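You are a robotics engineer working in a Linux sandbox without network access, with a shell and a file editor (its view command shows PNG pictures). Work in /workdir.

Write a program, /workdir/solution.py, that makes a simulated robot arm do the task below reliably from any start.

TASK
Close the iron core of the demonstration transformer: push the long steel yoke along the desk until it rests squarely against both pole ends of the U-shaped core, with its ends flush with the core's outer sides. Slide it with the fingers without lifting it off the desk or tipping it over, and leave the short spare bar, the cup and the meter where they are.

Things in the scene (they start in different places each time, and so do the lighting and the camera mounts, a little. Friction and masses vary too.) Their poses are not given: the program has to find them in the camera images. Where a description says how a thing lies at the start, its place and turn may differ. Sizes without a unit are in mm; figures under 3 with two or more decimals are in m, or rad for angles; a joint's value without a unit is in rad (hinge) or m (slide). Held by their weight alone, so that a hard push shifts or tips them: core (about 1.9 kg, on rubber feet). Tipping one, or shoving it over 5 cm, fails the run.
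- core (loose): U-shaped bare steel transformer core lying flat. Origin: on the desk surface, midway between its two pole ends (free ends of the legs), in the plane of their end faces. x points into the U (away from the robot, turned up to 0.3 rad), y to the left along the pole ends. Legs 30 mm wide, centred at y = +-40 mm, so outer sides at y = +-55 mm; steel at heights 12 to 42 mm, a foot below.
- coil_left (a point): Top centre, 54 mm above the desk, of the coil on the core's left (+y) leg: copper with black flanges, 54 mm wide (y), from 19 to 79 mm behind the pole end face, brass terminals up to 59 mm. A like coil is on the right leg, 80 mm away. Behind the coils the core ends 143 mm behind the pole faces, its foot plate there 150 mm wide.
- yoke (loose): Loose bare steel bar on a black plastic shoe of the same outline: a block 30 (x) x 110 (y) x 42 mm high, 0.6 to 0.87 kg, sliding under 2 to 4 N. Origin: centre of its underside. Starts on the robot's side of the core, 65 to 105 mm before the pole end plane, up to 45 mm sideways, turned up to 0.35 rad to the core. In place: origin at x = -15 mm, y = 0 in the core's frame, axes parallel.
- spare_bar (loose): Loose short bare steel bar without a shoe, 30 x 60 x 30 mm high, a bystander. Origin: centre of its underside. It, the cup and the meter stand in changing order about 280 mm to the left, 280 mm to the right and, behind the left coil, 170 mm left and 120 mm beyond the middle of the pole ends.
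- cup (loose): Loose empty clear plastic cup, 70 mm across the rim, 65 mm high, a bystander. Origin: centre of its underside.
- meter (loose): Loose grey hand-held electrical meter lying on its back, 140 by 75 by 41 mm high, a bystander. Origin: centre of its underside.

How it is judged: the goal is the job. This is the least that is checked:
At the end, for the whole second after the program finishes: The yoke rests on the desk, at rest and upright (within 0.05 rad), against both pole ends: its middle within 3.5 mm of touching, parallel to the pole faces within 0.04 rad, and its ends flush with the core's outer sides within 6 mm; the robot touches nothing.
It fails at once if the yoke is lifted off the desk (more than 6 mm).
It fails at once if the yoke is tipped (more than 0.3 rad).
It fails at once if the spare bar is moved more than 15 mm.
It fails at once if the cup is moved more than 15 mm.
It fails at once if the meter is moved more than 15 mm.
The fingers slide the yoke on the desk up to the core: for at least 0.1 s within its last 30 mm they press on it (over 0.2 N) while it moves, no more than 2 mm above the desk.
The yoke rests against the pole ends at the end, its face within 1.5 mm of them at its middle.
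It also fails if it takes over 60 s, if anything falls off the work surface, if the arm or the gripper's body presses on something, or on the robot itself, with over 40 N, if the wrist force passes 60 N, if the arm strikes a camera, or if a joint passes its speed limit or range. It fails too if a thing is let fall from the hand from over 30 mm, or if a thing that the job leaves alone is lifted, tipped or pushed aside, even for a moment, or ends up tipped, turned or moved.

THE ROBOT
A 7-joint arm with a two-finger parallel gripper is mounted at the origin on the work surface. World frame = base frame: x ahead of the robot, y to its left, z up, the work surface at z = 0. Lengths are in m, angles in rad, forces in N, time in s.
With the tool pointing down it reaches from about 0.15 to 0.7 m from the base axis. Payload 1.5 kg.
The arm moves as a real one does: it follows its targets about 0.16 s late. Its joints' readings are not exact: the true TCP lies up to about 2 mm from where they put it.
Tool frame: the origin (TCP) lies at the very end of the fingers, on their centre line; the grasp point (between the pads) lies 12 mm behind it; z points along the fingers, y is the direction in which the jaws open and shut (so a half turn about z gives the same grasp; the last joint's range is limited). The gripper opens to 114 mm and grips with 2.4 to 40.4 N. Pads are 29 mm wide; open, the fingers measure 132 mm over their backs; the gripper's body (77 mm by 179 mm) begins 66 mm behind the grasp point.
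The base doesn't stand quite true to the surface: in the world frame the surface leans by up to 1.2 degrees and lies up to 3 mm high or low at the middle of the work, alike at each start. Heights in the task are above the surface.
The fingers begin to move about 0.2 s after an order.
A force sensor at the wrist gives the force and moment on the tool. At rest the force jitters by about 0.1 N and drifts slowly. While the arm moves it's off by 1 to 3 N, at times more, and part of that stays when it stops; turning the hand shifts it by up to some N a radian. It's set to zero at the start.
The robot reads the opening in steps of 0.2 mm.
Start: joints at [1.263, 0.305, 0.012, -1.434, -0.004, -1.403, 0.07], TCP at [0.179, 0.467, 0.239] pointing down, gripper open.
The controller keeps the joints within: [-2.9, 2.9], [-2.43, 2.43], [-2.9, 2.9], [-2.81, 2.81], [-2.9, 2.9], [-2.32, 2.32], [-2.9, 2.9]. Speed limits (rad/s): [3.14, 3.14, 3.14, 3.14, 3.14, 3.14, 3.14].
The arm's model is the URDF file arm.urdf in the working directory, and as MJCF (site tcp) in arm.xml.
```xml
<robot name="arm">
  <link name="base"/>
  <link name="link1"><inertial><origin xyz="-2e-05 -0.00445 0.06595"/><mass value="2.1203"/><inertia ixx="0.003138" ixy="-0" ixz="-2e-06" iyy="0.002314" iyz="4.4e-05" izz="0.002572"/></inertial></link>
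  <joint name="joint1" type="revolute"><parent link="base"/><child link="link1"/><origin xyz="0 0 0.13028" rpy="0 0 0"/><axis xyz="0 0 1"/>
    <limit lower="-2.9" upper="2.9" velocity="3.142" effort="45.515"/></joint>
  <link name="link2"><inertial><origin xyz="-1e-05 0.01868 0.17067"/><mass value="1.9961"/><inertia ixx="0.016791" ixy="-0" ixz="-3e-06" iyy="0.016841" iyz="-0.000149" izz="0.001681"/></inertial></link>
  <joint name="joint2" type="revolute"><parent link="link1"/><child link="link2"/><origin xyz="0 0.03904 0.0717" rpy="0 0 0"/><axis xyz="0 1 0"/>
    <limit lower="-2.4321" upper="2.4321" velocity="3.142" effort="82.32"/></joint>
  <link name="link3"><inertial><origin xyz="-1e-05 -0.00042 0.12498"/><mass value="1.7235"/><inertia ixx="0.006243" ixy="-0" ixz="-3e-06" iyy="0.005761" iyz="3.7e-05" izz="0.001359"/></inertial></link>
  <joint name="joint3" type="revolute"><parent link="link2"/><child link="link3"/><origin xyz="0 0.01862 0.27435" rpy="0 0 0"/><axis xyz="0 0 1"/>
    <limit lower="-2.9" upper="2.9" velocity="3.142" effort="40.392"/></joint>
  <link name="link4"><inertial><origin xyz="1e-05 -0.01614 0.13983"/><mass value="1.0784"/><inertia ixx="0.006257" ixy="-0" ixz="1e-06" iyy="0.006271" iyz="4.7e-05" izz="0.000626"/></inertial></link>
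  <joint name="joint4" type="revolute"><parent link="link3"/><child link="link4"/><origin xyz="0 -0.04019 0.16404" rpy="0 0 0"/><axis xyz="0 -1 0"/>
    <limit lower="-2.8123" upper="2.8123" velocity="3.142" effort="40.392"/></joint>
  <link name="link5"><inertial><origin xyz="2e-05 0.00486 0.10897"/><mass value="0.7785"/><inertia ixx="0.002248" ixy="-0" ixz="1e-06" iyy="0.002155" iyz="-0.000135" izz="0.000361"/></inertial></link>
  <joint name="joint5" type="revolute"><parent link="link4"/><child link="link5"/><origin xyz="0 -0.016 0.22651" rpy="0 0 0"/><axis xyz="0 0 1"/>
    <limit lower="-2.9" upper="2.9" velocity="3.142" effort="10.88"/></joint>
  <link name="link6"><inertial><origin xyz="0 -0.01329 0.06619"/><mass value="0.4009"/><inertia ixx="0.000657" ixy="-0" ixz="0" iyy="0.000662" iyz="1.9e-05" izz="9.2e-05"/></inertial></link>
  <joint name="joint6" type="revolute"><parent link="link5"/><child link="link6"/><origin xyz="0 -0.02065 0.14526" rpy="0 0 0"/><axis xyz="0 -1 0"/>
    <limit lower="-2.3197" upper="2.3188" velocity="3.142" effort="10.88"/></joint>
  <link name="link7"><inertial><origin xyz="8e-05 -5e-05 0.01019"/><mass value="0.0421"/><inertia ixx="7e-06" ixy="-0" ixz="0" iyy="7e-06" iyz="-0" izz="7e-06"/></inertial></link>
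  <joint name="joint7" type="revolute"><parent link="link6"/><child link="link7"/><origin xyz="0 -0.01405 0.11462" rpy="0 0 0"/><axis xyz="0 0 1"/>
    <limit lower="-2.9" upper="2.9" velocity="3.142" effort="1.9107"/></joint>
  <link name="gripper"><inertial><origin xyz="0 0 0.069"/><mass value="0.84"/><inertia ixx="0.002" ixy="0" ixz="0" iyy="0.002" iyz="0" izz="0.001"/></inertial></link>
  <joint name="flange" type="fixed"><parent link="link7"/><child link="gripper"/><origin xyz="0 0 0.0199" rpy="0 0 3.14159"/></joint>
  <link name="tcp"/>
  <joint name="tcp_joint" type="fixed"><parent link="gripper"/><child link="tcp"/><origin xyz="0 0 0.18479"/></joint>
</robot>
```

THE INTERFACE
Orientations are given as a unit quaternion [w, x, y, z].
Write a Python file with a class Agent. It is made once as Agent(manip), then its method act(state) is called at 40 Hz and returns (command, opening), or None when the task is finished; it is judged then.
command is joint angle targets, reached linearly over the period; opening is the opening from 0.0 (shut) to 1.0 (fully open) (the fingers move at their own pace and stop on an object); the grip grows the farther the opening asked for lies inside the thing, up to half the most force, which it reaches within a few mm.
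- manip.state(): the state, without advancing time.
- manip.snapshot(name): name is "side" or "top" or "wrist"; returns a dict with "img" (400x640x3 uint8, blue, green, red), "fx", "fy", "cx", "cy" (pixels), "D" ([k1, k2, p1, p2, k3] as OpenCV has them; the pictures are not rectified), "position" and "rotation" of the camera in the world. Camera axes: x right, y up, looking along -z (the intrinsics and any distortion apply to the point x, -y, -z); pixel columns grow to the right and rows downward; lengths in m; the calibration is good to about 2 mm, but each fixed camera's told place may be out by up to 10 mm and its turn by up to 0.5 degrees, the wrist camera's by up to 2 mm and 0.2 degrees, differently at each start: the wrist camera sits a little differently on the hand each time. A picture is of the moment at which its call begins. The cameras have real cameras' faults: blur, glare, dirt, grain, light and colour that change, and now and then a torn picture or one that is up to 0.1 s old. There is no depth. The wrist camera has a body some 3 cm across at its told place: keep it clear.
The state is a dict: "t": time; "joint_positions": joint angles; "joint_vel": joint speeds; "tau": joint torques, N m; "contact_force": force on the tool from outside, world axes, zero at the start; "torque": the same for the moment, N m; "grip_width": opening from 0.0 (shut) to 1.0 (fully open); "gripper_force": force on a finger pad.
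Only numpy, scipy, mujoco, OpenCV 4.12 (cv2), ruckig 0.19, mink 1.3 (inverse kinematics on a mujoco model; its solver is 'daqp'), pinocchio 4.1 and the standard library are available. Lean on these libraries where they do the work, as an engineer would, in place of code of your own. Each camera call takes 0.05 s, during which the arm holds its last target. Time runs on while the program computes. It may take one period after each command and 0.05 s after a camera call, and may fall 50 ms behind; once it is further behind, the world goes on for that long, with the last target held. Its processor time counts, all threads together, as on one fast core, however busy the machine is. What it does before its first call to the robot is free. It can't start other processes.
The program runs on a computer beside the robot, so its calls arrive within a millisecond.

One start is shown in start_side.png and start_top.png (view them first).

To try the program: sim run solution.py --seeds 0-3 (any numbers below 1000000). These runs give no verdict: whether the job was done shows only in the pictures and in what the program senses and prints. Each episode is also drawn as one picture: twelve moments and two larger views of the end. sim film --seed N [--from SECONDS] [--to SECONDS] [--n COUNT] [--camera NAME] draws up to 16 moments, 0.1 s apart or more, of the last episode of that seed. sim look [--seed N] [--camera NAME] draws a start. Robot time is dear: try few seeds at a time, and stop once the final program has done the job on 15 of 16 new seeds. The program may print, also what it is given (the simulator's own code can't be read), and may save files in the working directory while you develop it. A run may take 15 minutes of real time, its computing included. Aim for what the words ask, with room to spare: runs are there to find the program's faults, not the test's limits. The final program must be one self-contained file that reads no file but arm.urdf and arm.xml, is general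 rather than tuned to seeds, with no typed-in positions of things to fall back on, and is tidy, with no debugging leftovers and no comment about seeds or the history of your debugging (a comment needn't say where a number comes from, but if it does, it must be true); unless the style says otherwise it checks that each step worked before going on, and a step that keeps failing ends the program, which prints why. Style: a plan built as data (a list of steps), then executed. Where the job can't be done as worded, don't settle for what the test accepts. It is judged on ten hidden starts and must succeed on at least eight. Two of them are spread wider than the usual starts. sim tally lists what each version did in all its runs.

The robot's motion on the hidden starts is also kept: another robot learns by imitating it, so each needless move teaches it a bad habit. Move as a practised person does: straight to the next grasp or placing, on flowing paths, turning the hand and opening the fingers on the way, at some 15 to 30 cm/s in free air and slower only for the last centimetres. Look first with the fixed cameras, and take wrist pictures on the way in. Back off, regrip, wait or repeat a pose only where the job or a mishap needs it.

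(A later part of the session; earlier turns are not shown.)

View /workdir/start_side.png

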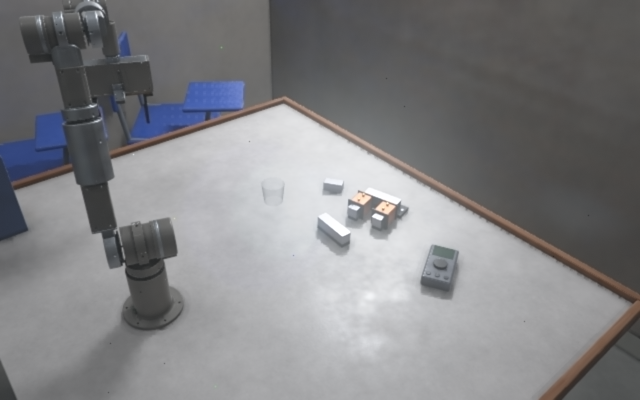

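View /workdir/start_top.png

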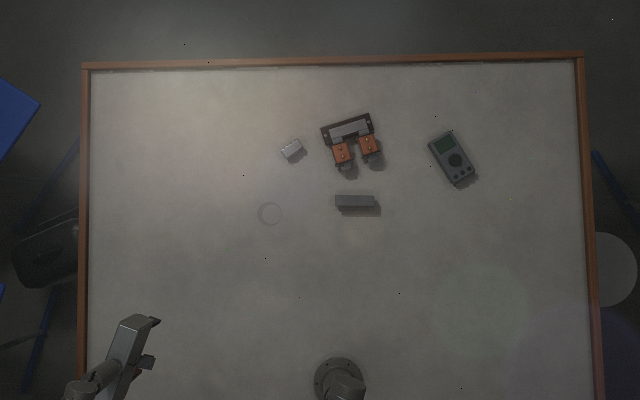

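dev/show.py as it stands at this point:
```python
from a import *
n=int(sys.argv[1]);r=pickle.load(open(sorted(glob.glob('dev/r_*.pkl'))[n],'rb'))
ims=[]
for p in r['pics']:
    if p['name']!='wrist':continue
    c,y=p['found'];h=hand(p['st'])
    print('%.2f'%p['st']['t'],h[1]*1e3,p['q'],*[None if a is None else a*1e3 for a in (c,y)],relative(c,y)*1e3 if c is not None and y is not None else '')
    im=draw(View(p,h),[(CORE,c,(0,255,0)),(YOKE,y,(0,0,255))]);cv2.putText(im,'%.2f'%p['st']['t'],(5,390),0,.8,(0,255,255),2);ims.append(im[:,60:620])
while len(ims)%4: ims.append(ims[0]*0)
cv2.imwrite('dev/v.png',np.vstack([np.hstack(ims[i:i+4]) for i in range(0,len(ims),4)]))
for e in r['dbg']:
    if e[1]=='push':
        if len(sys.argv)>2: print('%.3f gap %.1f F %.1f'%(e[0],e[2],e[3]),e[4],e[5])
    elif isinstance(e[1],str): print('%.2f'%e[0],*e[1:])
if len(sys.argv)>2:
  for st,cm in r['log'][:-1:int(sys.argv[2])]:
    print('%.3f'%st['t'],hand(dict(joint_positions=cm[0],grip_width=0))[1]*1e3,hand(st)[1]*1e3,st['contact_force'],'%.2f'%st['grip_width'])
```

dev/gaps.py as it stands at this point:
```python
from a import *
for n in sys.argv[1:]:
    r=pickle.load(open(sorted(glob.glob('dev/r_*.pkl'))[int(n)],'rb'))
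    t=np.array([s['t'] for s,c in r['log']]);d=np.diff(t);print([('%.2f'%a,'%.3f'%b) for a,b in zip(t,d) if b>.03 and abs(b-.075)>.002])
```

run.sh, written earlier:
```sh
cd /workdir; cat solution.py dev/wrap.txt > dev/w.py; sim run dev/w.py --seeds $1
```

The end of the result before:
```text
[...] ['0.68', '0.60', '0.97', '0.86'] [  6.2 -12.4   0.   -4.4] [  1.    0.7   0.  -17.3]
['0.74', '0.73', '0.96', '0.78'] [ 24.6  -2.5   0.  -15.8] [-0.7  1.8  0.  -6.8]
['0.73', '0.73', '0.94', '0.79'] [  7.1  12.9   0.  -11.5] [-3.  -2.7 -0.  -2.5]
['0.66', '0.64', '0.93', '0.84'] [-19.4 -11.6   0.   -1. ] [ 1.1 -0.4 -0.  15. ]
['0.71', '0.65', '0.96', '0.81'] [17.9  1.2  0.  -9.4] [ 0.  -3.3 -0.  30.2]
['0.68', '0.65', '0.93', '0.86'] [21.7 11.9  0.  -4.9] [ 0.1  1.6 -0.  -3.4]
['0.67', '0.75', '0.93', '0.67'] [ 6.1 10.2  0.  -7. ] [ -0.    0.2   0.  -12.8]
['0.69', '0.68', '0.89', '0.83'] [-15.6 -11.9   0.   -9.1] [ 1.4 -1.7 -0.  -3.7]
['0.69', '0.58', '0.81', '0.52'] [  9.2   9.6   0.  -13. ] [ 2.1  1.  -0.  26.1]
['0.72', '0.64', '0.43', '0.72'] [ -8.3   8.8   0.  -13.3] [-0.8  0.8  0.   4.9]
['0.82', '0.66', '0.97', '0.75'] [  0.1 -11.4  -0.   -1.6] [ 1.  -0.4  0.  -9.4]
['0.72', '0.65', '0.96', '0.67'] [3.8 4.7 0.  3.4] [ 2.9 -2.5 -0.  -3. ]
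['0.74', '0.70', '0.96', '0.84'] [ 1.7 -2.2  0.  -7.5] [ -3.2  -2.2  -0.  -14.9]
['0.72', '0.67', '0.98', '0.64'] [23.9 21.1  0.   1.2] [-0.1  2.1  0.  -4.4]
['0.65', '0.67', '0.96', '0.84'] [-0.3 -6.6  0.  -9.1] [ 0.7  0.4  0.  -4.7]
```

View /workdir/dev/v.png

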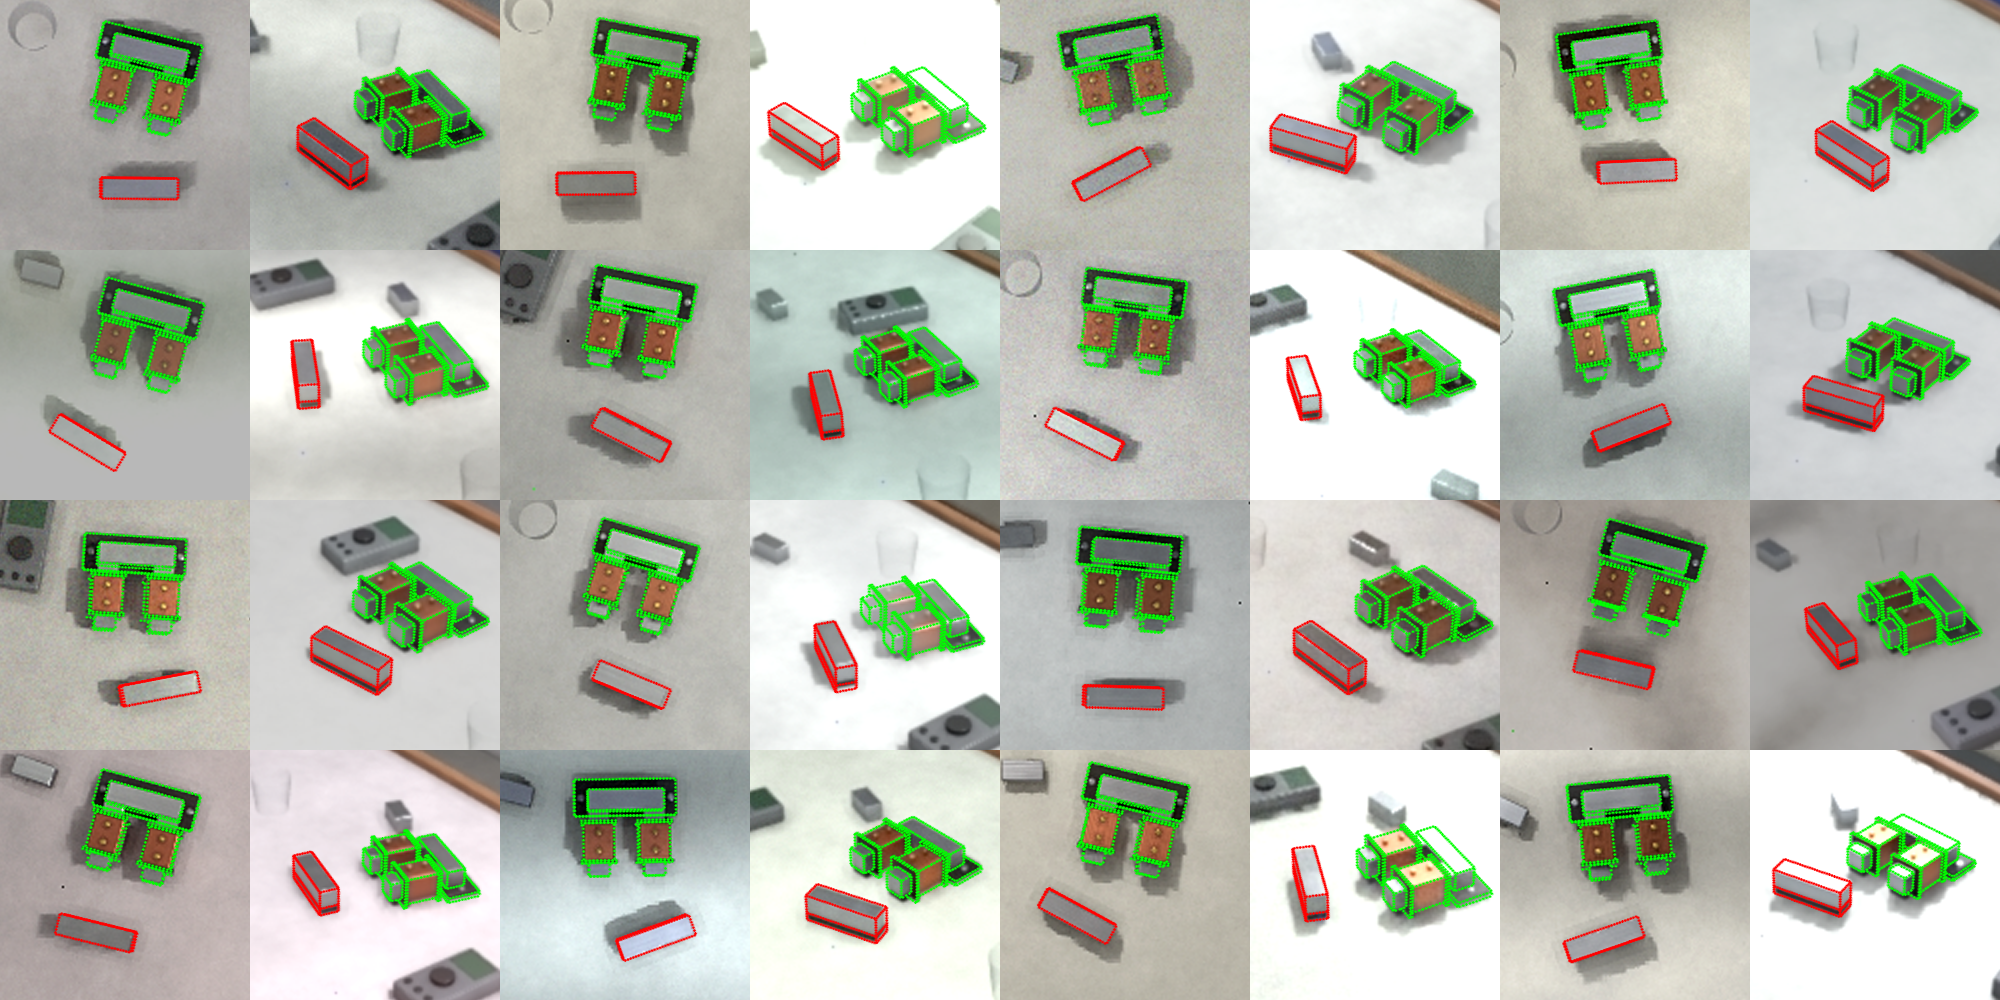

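```bash
cd /workdir; for s in 9 15 7 20; do sh dev/run.sh $s; python dev/show.py -1; cp dev/v.png dev/v$s.png; python dev/gaps.py -1; done
```

View /workdir/dev/v9.png

```text
seed 9: ran (9.06 s, 0.13 s of it while the program computed)
  peaks (forces smoothed over 0.04 s; joint_speed as a share of its limit): {'wrist_N': 9.31, 'joint_speed': 0.33}
  printed:
    core closed: gap 0.4 mm, 0.2 mm sideways, turned -0.004 rad
seed 9 drawn, picture: /workdir/pics/film_29_9.png
1 run
2.41 [408.6  40.9 118.9] [(326, 0.69), (148, 0.97)] None [455.9 -48.6  -0.2 466.1] 
2.68 [417.2  25.2  81.7] [(219, 0.68), (136, 0.99)] None [456.5 -49.8  -0.4 462.6] 
2.96 [419.9  21.9  47. ] [(137, 0.69), (137, 0.99)] None [456.3 -50.1  -0.8 463.6] 
4.28 [412.5 -41.6  11.8] [(69, 0.52), (107, 0.95)] None [475.8 -82.8  -0.2 534.9] 
4.56 [416.  -68.7  13.4] [(56, 0.66), (84, 0.79)] None [476.5 -82.9  -0.1 522.5] 
4.83 [430.  -94.3  13.7] [(81, 0.86), (70, 0.9)] [539.1 -74.5   0.8 178.8] [476.8 -83.4  -0.4 524.9] [-63.    2.3  -1.1 346. ]
5.11 [ 438.  -105.2   13.4] [(92, 0.88), (70, 0.99)] [539.2 -74.4   1.2 179.4] [476.4 -82.5   0.3 519.9] [-63.3   3.2  -0.9 340.5]
5.38 [ 446.9 -101.4   12.9] [(134, 0.75), (71, 0.94)] [538.8 -74.    1.3 182.1] [476.  -82.5   0.9 528.4] [-63.3   3.   -0.4 346.3]
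5.66 [460.6 -94.9  12.1] [(147, 0.8), (130, 0.98)] [537.8 -73.7   1.8 178.6] [486.5 -81.2  -0.2 412.5] [-51.8   1.7  -2.  233.9]
5.93 [478.9 -86.7  12.1] [(153, 0.62), (130, 0.95)] None [506.3 -78.5  -1.8 244. ] 
6.21 [489.2 -84.4  12.1] [(168, 0.85), (130, 0.95)] [538.1 -73.9   1.8 169.8] [517.2 -77.5  -1.  189. ] [-21.2  -0.   -2.8  19.2]
7.71 [470.6 -85.2  63.1] [(164, 0.81), (71, 0.99)] [538.1 -73.9   1.5 169.5] [522.9 -76.3   0.3 165. ] [-15.4   0.2  -1.2  -4.5]
0.00 reach the yoke's end [-74.3  38.   -0.  292.6]
2.86 nudge the yoke on to the core's axis [-74.3  38.   -0.  292.6]
3.63 go round behind the yoke [-62.9  -0.   -0.  292.6]
4.93 push the yoke home [-63.1   2.8  -1.  346. ]
6.73 withdraw [-16.1  -0.4  -2.8  -8.9]
7.26 check the joint [-16.1  -0.4  -2.8  -8.9]
[('0.00', '0.258')]
seed 15: ran (9.72 s, 0.09 s of it while the program computed)
  peaks (forces smoothed over 0.04 s; joint_speed as a share of its limit): {'wrist_N': 9.56, 'joint_speed': 0.2}
  printed:
    core closed: gap 0.1 mm, 0.6 mm sideways, turned -0.002 rad
seed 15 drawn, picture: /workdir/pics/film_30_15.png
1 run
2.32 [432.8  45.3 141. ] [(204, 0.7), (101, 0.6)] [ 594.6   90.2   -0.5 -271.4] None 
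2.59 [458.    7.9 111.3] [(221, 0.63), (133, 0.77)] None [ 503.    60.2    0.  -376.2] 
2.87 [465.2  -0.8  75.2] [(205, 0.69), (146, 0.66)] None None 
3.14 [469.6  -6.1  42.7] [(171, 0.63), (124, 0.68)] None None 
4.64 [465.6  60.7  12.3] [(55, 0.56), (132, 0.98)] None [ 520.2  109.7    0.5 -402.8] 
4.92 [468.1  88.8  14.3] [(28, 0.75), (71, 0.85)] [ 594.9   87.2   -0.1 -269.2] [ 516.2  108.3   -1.9 -414. ] [ -81.5   -0.7   -1.8 -144.8]
5.19 [477.3 115.4  13.5] [(23, 0.78), (72, 0.86)] None [ 518.7  114.4   -1.8 -413. ] 
5.47 [478.6 127.3  13. ] [(15, 1.0), (70, 0.99)] None [ 517.2  110.9   -0.8 -414.8] 
5.74 [487.6 122.4  13. ] [(51, 0.78), (129, 0.83)] [ 593.9   86.5    0.1 -272.7] [ 516.6  111.4   -0.6 -378.7] [ -81.1    3.1   -0.6 -105.9]
6.02 [500.8 119.1  12.2] [(98, 0.79), (130, 0.96)] [ 593.8   86.9    0.1 -281.1] [ 527.8  109.2   -1.  -359.7] [-69.7   3.2  -1.1 -78.7]
6.29 [518.5 112.   12.2] [(160, 0.72), (131, 0.97)] [ 593.3   87.3   -0.4 -273.7] [ 545.8  103.5   -1.7 -306.9] [-50.1   2.8  -1.3 -33.1]
6.57 [536.8 104.4  12.3] [(157, 0.73), (130, 0.97)] [ 593.7   86.5    0.2 -263.8] [ 564.8   97.2   -0.9 -263.1] [-30.8   2.8  -1.2   0.7]
6.84 [547.3  99.9  12.3] [(174, 0.82), (130, 0.99)] [ 594.2   86.8    0.1 -267.1] [ 575.5   92.7   -0.7 -265.3] [-19.7   0.8  -0.9   1.9]
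8.37 [528.2 104.   62.7] [(173, 0.76), (71, 1.0)] [ 593.9   86.9    0.6 -267.1] [ 579.5   91.5   -1.7 -268.7] [-15.1   0.6  -2.3  -1.7]
0.00 reach the yoke's end [ -83.   -37.4    0.  -118.1]
3.02 nudge the yoke on to the core's axis [ -80.1  -53.5    0.5 -104.8]
3.99 go round behind the yoke [ -74.5   -0.     0.5 -104.8]
5.29 push the yoke home [ -78.9   -0.1   -1.5 -142.6]
7.39 withdraw [-15.5   0.3  -1.2  -5.9]
7.92 check the joint [-15.5   0.3  -1.2  -5.9]
[('0.00', '0.217')]
seed 7: ran (7.33 s, 0.06 s of it while the program computed)
  peaks (forces smoothed over 0.04 s; joint_speed as a share of its limit): {'wrist_N': 8.19, 'joint_speed': 0.24}
  printed:
    core closed: gap 0.2 mm, 2.6 mm sideways, turned 0.003 rad
seed 7 drawn, picture: /workdir/pics/film_31_7.png
1 run
2.16 [362.4  53.4 135.1] [(130, 0.71), (146, 0.96)] [ 515.6  -33.1   -0.2 -151.5] [427.7  14.9  -0.   62.9] [-94.2  34.2   0.2 214.3]
2.43 [377.4  20.7 101.4] [(119, 0.76), (70, 0.97)] [ 515.2  -31.     0.3 -158.9] [427.8  17.7  -0.   60.9] [-94.   34.3  -0.3 219.8]
2.71 [383.3  11.8  63.1] [(69, 0.71), (70, 0.96)] [ 515.2  -31.     0.5 -159.4] [427.9  17.9   0.6  60.1] [-94.   34.4   0.1 219.5]
2.98 [384.7  14.6  28.1] [(24, 0.75), (70, 0.93)] None [427.9  18.    0.6  61.7] 
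3.26 [396.1  14.6  13.7] [(35, 0.66), (130, 0.93)] None [426.4  17.8   0.7  61.3] 
3.53 [416.   12.   12.8] [(89, 0.73), (130, 0.91)] [ 514.5  -30.2    1.  -157.7] [445.6  13.6   0.8 -10.9] [-75.   32.4  -0.2 146.8]
3.81 [435.6   1.7  13.1] [(153, 0.72), (130, 0.99)] [ 515.8  -31.     0.9 -161.2] [465.2   1.1   0.9 -87.6] [-55.2  23.5  -0.1  73.6]
4.08 [453.9 -11.4  13.5] [(153, 0.75), (130, 0.98)] [ 514.3  -30.8    0.5 -156.5] [ 483.2  -13.1    0.6 -144.5] [-33.4  12.6   0.1  12. ]
4.36 [465.8 -20.8  13.6] [(171, 0.78), (130, 0.98)] [ 514.5  -30.9    1.2 -158. ] [ 495.1  -22.8    0.9 -159.4] [-20.5   5.   -0.4  -1.4]
5.98 [447.1 -19.   64.4] [(172, 0.73), (71, 0.93)] [ 514.4  -30.9    1.3 -158.4] [ 499.8  -25.9    0.6 -155. ] [-15.2   2.6  -0.7   3.4]
0.00 reach behind the yoke [-93.2  32.8  -0.  214.1]
2.76 push the yoke home [-94.   34.3  -0.3 219.8]
4.96 withdraw [-15.4   2.2  -0.3  -6.4]
5.46 check the joint [-15.4   2.2  -0.3  -6.4]
[('0.00', '0.183')]
seed 20: ran (7.52 s, 0.07 s of it while the program computed)
  peaks (forces smoothed over 0.04 s; joint_speed as a share of its limit): {'wrist_N': 7.31, 'joint_speed': 0.37}
  printed:
    core closed: gap 0.1 mm, -0.9 mm sideways, turned -0.003 rad
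seed 20 drawn, picture: /workdir/pics/film_32_20.png
1 run
2.27 [365.4  20.4 138.8] [(140, 0.72), (129, 0.93)] [518.9  43.6  -0.   19. ] [427.5   9.2  -0.3 343.3] [-92.  -32.6  -0.3 324.3]
2.55 [381.4 -15.5 106.7] [(84, 0.82), (68, 0.99)] [519.3  42.3  -0.3  22.8] [430.2   1.   -0.2 358.7] [-90.  -39.3   0.  336. ]
2.83 [386.   -9.8  71. ] [(39, 0.74), (70, 0.99)] [519.4  42.9  -0.4  21.8] [430.2   2.5  -0.6 351.8] [-90.1 -38.5  -0.2 329.9]
3.10 [387.8  -7.3  35.7] [(14, 0.93), (70, 0.99)] None [430.3   2.    0.  355.1] 
3.38 [395.   -8.9  14.2] [(10, 0.0), (71, 0.93)] None [430.8   2.    0.8 354.7] 
3.65 [409.2  -0.5  12.3] [(36, 0.89), (132, 1.0)] [519.3  41.9  -0.   17.6] [438.1   4.4   0.5 249.2] [-81.8 -36.1   0.5 231.5]
3.92 [426.4  14.2  12.3] [(114, 0.76), (131, 0.98)] [517.9  41.3  -0.2  28.9] [455.7  15.5   0.7 124.6] [-62.9 -24.    0.9  95.6]
4.20 [444.3  28.7  12.2] [(159, 0.72), (131, 0.99)] [520.   42.4   0.2  11.7] [473.4  27.3   0.1  46.2] [-46.8 -14.6  -0.2  34.5]
4.47 [462.5  40.3  12.3] [(156, 0.76), (131, 0.98)] [518.2  41.6   0.5  22.6] [491.5  38.   -0.   26.6] [-26.8  -3.   -0.5   4.1]
4.75 [470.9  42.8  12.6] [(176, 0.88), (131, 0.98)] [518.5  41.9   0.7  13.8] [500.3  40.1   0.6  20.6] [-18.2  -1.6  -0.1   6.8]
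6.17 [450.3  39.9  63.3] [(172, 0.83), (71, 0.96)] [518.3  41.8   0.4  19.5] [503.2  40.6   0.1  16.3] [-15.1  -0.9  -0.2  -3.2]
0.00 reach behind the yoke [-88.5 -39.2   0.  334.1]
2.92 push the yoke home [-89.9 -38.5  -0.  329.9]
5.20 withdraw [-15.5  -0.7   0.    3.2]
5.72 check the joint [-15.5  -0.7   0.    3.2]
[('0.00', '0.200')]
```

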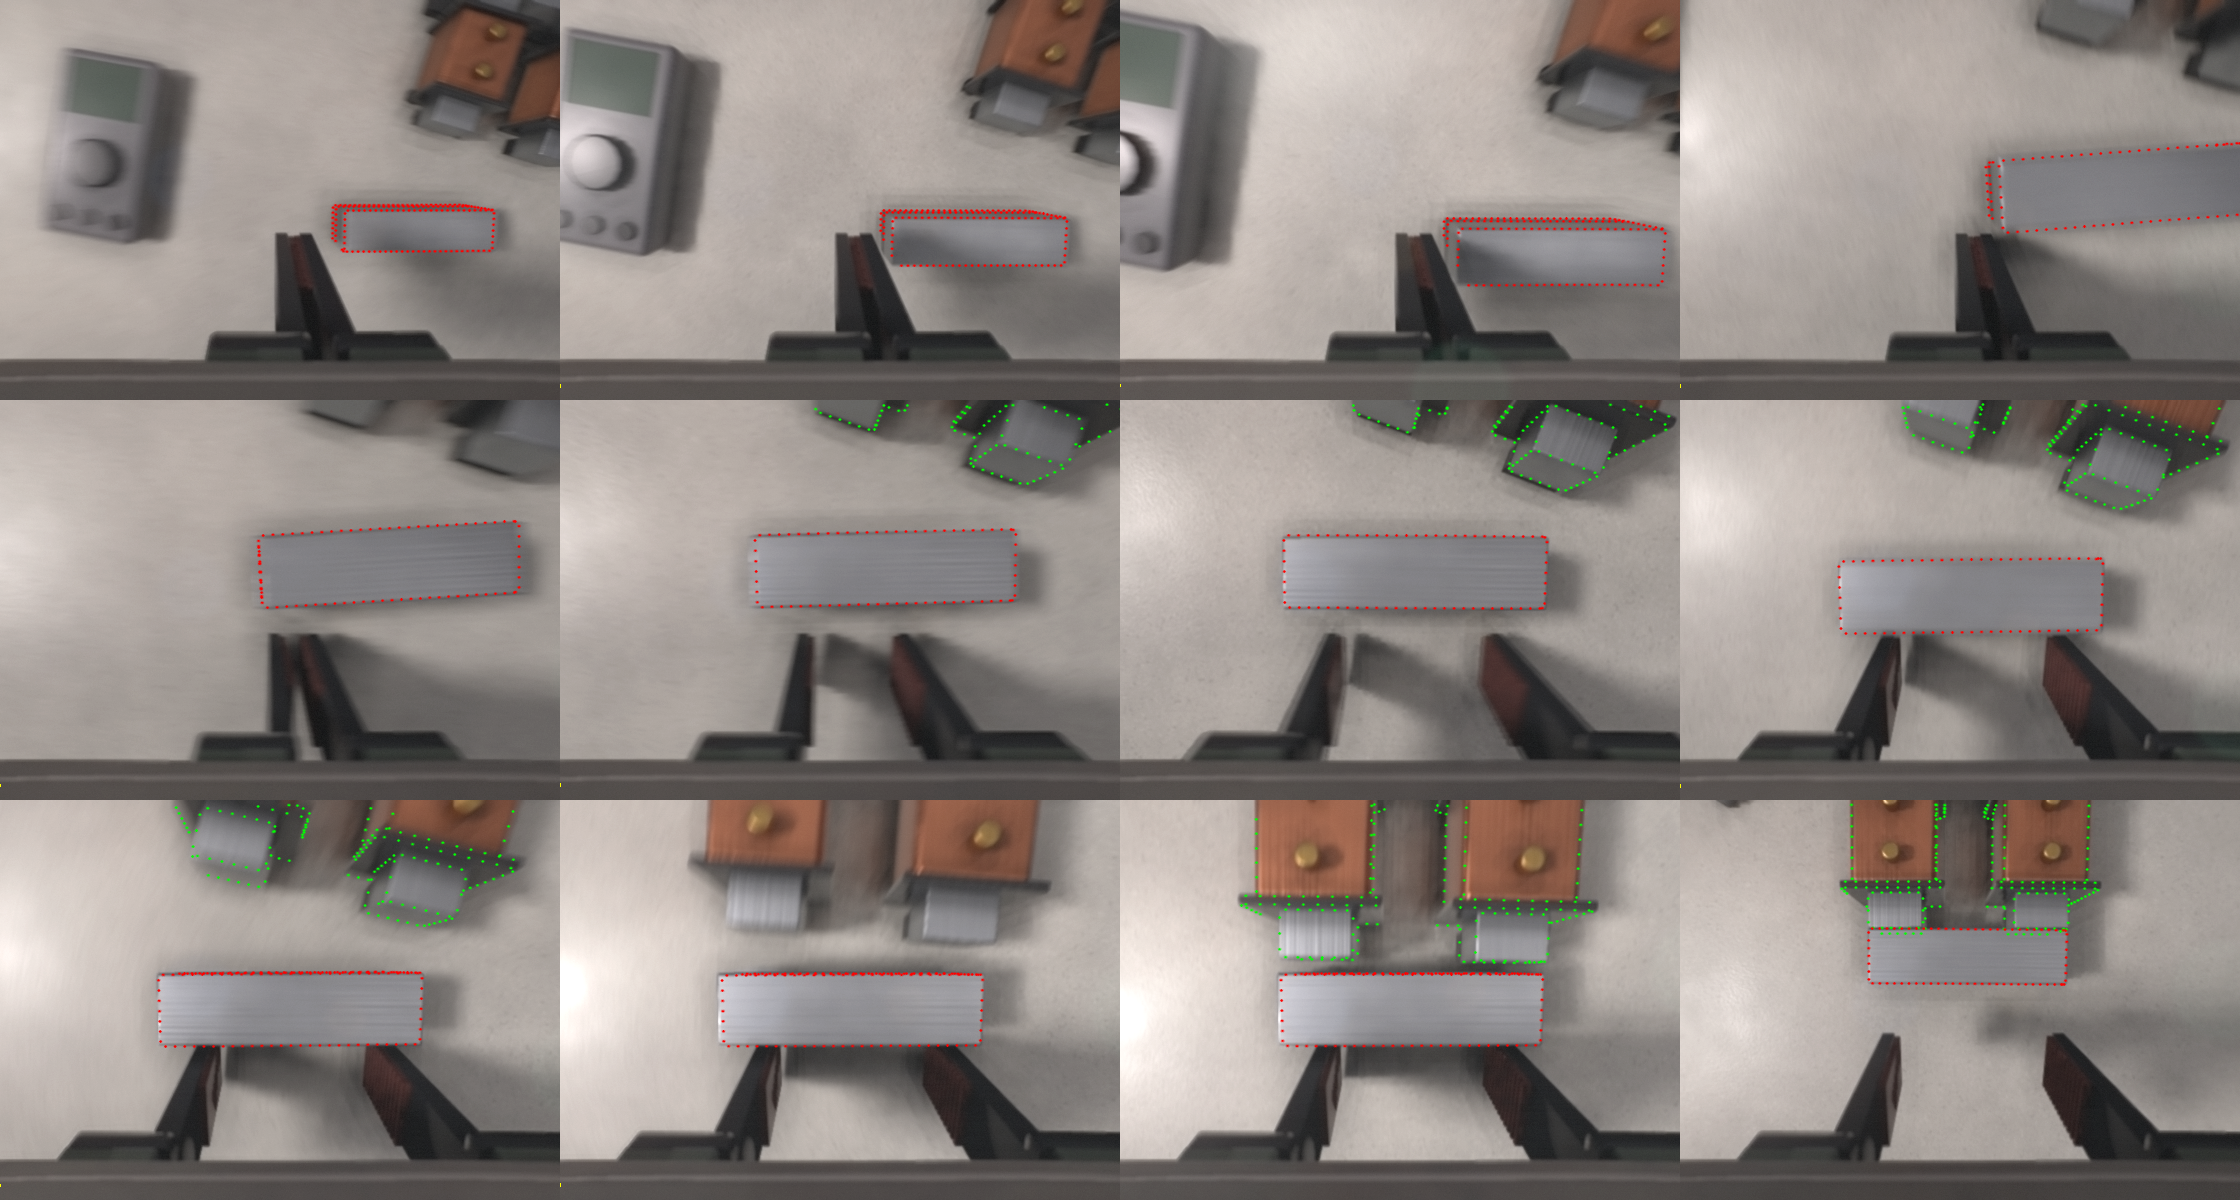

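View /workdir/dev/v15.png

```bash
cd /workdir; python dev/show.py -4 3 | grep -v gap | sed -n '42,110p'
```

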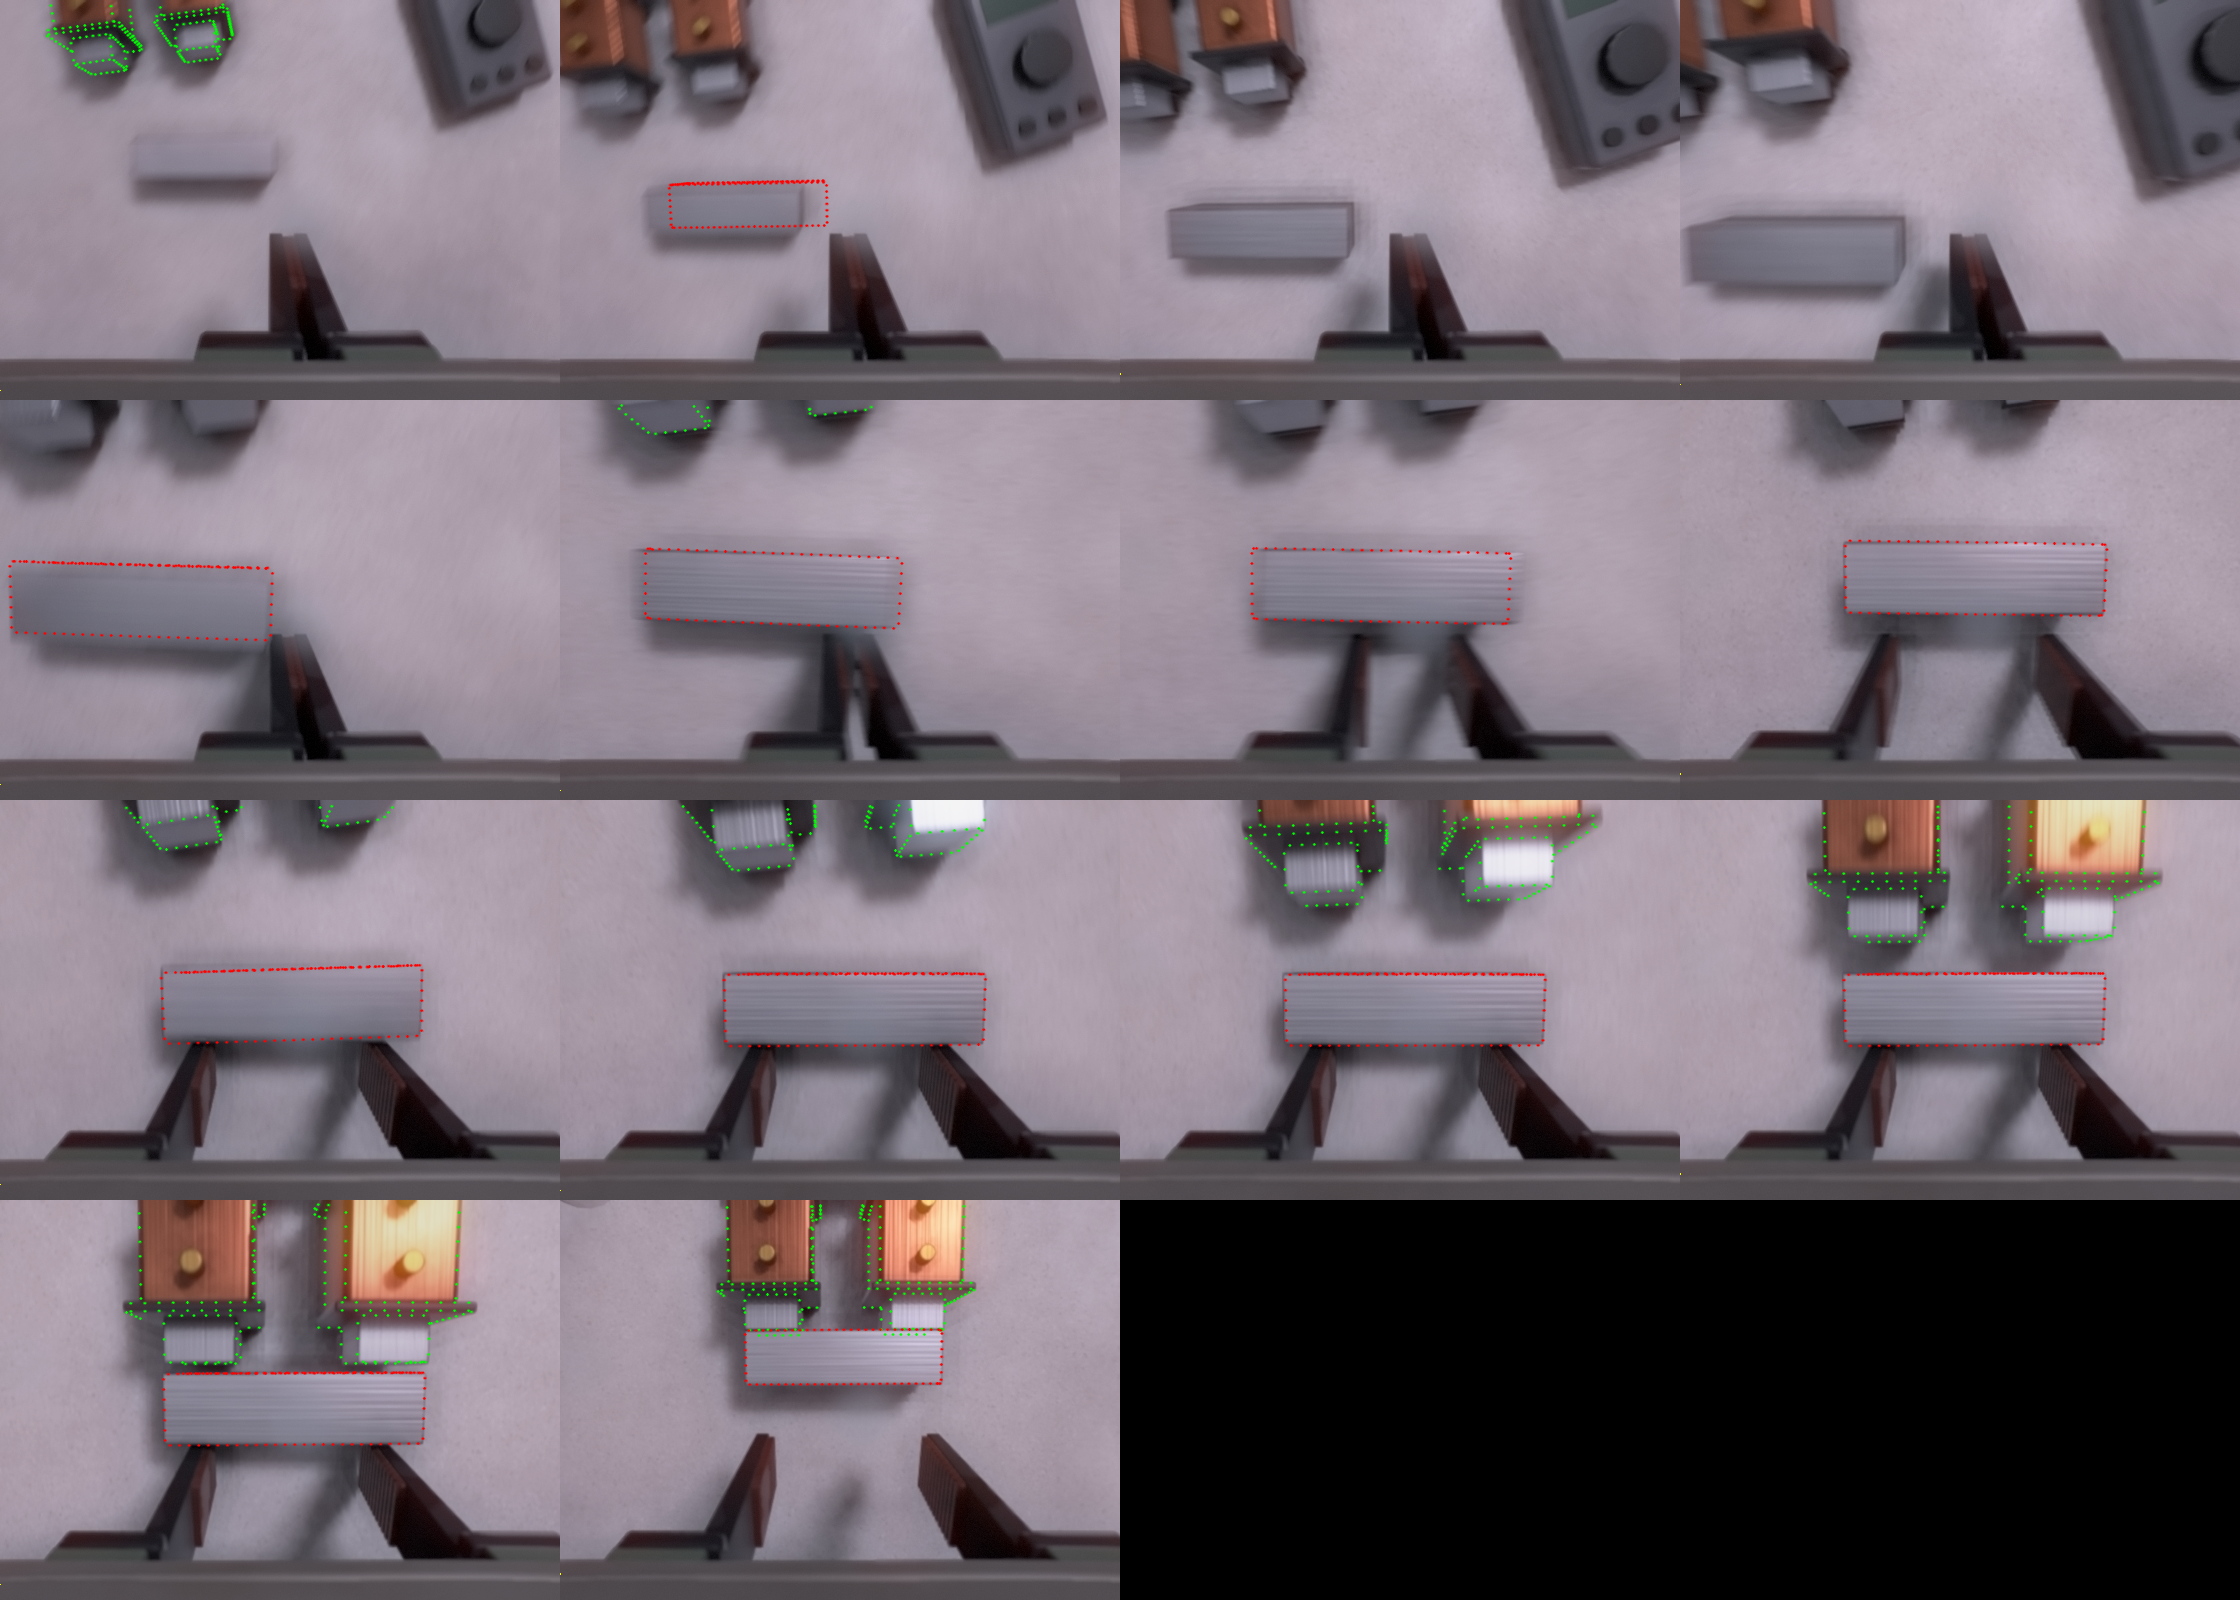

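```text
1.958 [385.7  85.8 146.3] [364.7 120.6 162.4] [-0.1 -1.3  0.1] 0.00
2.033 [393.6  71.4 139.2] [373.4 104.7 156.9] [-0.5 -1.   0.2] 0.00
2.108 [400.9  58.2 131.6] [381.7  89.6 150.6] [-0.3  0.1 -0.3] 0.00
2.183 [406.9  47.3 123.1] [389.5  75.1 143.5] [-0.1 -0.7  0.1] 0.00
2.258 [411.8  38.4 113.8] [396.2  61.8 135.6] [-0.3 -0.9  0.3] 0.00
2.333 [415.7  31.4 103.9] [402.7  50.4 127.5] [-0.5 -1.  -0.1] 0.00
2.408 [418.4  26.4  86.2] [408.6  40.9 118.9] [ 0.3 -0.3  0.5] 0.00
2.533 [418.8  25.5  75.6] [414.3  29.9 102.6] [-0.8 -1.1  0.7] 0.00
2.608 [419.6  23.8  66. ] [416.4  26.8  92.3] [-0.2 -0.9 -0.1] 0.00
2.683 [420.7  21.3  51. ] [417.2  25.2  81.7] [-0.7 -0.8  0.5] 0.00
2.808 [420.8  21.1  41.4] [418.6  24.7  65.7] [-1.  -0.7  0.6] 0.00
2.883 [420.9  21.   31.7] [419.6  23.2  56.6] [-0.2  0.1  0.5] 0.00
2.958 [421.7  19.5  17.8] [419.9  21.9  47. ] [-0.6 -1.2  0.4] 0.00
3.083 [423.2  16.6  13.8] [419.9  21.8  31.3] [-1.7 -1.2  0.1] 0.00
3.158 [425.3  12.4  12.8] [421.   20.4  23.8] [-0.7 -0.5 -0.6] 0.00
3.233 [427.6   7.7  12.8] [422.5  17.7  18.6] [-0.1 -0.2 -0.2] 0.00
3.308 [429.9   3.   12.7] [422.2  13.8  14.8] [-1.2 -0.6 -0.7] 0.00
3.383 [432.3  -1.7  12.7] [424.2   9.2  13.1] [-0.9 -0.9 -0.2] 0.00
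3.458 [434.6  -6.4  12.7] [426.6   7.7  12.6] [-2.5  1.8  0.8] 0.00
3.533 [437.  -11.1  12.7] [429.8   2.6  12.7] [-3.   1.2  2.7] 0.00
3.608 [439.3 -15.8  12.7] [433.4  -2.9  12.8] [-2.2  1.6  2.3] 0.00
3.683 [441.6 -20.5  12.7] [435.8  -7.6  12.8] [-2.9  2.3  2.9] 0.00
3.758 [442.7 -24.4  12.7] [438.8 -13.1  12.9] [-1.9  1.3  1.9] 0.00
3.833 [440.6 -26.4  12.7] [441.1 -17.8  12.9] [-1.8  2.   2.8] 0.00
3.908 [434.4 -27.3  12.7] [442.3 -22.2  13. ] [-1.2  1.1  2.1] 0.00
3.983 [425.7 -29.6  12.7] [441.8 -25.1  12.8] [-0.2  2.1  2.4] 0.00
4.058 [416.3 -34.   12.7] [436.5 -28.1  11.9] [-0.  -0.9 -0.2] 0.00
4.133 [409.7 -39.9  12.7] [427.6 -32.1  11.3] [-0.4 -0.8 -0.3] 0.00
4.208 [408.6 -47.2  12.7] [418.9 -36.8  11.5] [-0.8 -0.3  0. ] 0.00
4.283 [414.6 -61.4  12.7] [412.5 -41.6  11.8] [-1.6 -0.4 -0.1] 0.00
4.408 [418.8 -69.6  12.7] [409.7 -52.2  12.2] [-2.   0.3 -0.1] 0.00
4.483 [422.8 -77.1  12.7] [412.1 -60.1  12.9] [-0.8 -0.1 -0.3] 0.01
4.558 [429.3 -88.1  12.8] [416.  -68.7  13.4] [-0.6 -0.2  0.4] 0.07
4.683 [433.2 -94.4  12.8] [422.4 -81.2  13.7] [-0.7 -0.7  0.3] 0.18
4.758 [436.6 -99.9  12.8] [426.  -87.9  13.7] [-0.3 -1.6 -0.1] 0.26
4.833 [ 439.3 -104.    12.8] [430.  -94.3  13.7] [-0.4 -0.7 -0.2] 0.33
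4.958 [ 439.5 -104.3   12.8] [ 435.2 -102.5   13.8] [-0.9 -0.9 -0. ] 0.46
5.033 [ 439.9 -104.    12.8] [ 436.9 -104.6   13.6] [-0.5 -1.2 -0.3] 0.53
5.108 [ 444.  -101.7   12.8] [ 438.  -105.2   13.4] [-0.6 -0.6  0. ] 0.60
5.233 [448.3 -99.3  12.8] [ 440.  -105.    13.1] [-0.9 -1.  -0.2] 0.63
5.308 [453.1 -97.1  12.8] [ 442.9 -103.4   12.9] [-0.6 -1.  -0.9] 0.63
5.383 [461.2 -93.9  12.8] [ 446.9 -101.4   12.9] [-0.5 -1.2 -0.4] 0.63
5.508 [466.2 -92.1  12.8] [451.6 -98.3  12.4] [-4.3 -0.4  2.7] 0.63
5.583 [471.1 -90.3  12.8] [455.3 -96.9  12.1] [-4.  -0.9  2.9] 0.63
5.658 [479.3 -87.1  12.8] [460.6 -94.9  12.1] [-3.9 -1.7  2.1] 0.63
5.783 [483.8 -85.5  12.8] [469.6 -90.7  12.1] [-2.9 -1.6  0.9] 0.63
5.858 [487.4 -84.5  12.8] [474.1 -88.6  12. ] [-3.7 -1.   1.5] 0.63
5.933 [491.1 -84.1  12.8] [478.9 -86.7  12.1] [-3.3 -0.8  1.5] 0.63
6.058 [492.3 -84.1  12.8] [484.6 -85.   12. ] [-3.1 -0.9  1.4] 0.63
6.133 [493.2 -84.   12.8] [486.8 -84.6  12. ] [-3.9 -0.5  1.7] 0.63
6.208 [494.3 -83.8  12.8] [489.2 -84.4  12.1] [-3.1 -0.6  0.1] 0.63
6.333 [494.9 -83.7  12.8] [491.6 -84.2  12.1] [-3.4 -1.2 -0.4] 0.63
6.408 [495.5 -83.6  12.8] [492.7 -84.1  12.2] [-3.2 -1.  -1. ] 0.63
6.483 [496.  -83.5  12.8] [493.6 -83.9  12.2] [-2.8 -1.3 -1.1] 0.63
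6.558 [496.6 -83.3  12.8] [493.7 -83.9  12.1] [-4.6 -1.1  0.3] 0.63
6.633 [497.2 -83.2  12.8] [494.2 -83.6  12.1] [-5.  -0.3  0.6] 0.63
6.708 [497.8 -83.1  12.8] [494.3 -83.6  12.1] [-6.5 -0.5  1.8] 0.63
6.783 [494.2 -83.6  12.1] [494.3 -83.6  12.1] [-7.3 -0.3  2.9] 0.63
6.858 [492.9 -83.7  12.2] [494.3 -83.6  12.1] [-7.5 -0.3  2.7] 0.63
6.933 [488.8 -84.   12.3] [494.4 -83.5  11.9] [-8.  -0.1  6. ] 0.63
7.008 [482.8 -84.5  13.6] [494.3 -83.6  11.9] [-6.2 -0.4  4.3] 0.63
7.083 [477.8 -84.9  18.1] [493.9 -83.6  12.2] [-0.2 -1.1 -1.2] 0.63
7.158 [475.1 -85.2  26.8] [488.8 -83.5  13.9] [-0.7 -1.3 -0.9] 0.63
7.233 [473.7 -85.4  37.6] [482.9 -83.8  17.9] [-1.2 -0.7 -1.2] 0.63
7.308 [472.4 -85.6  48.7] [478.9 -83.9  25.5] [-1.4 -1.4 -0.7] 0.63
7.383 [471.4 -85.8  58. ] [475.6 -84.3  34.9] [-0.6 -1.6 -0.1] 0.63
7.458 [470.8 -85.9  63.2] [472.2 -84.3  44.1] [-1.4 -0.7 -0.2] 0.63
7.533 [470.6 -85.9  64.7] [471.4 -84.7  53.2] [-1.2 -1.1 -0.1] 0.63
7.608 [470.6 -85.9  64.8] [470.9 -84.9  59.5] [-1.2 -0.7  0.2] 0.63
```

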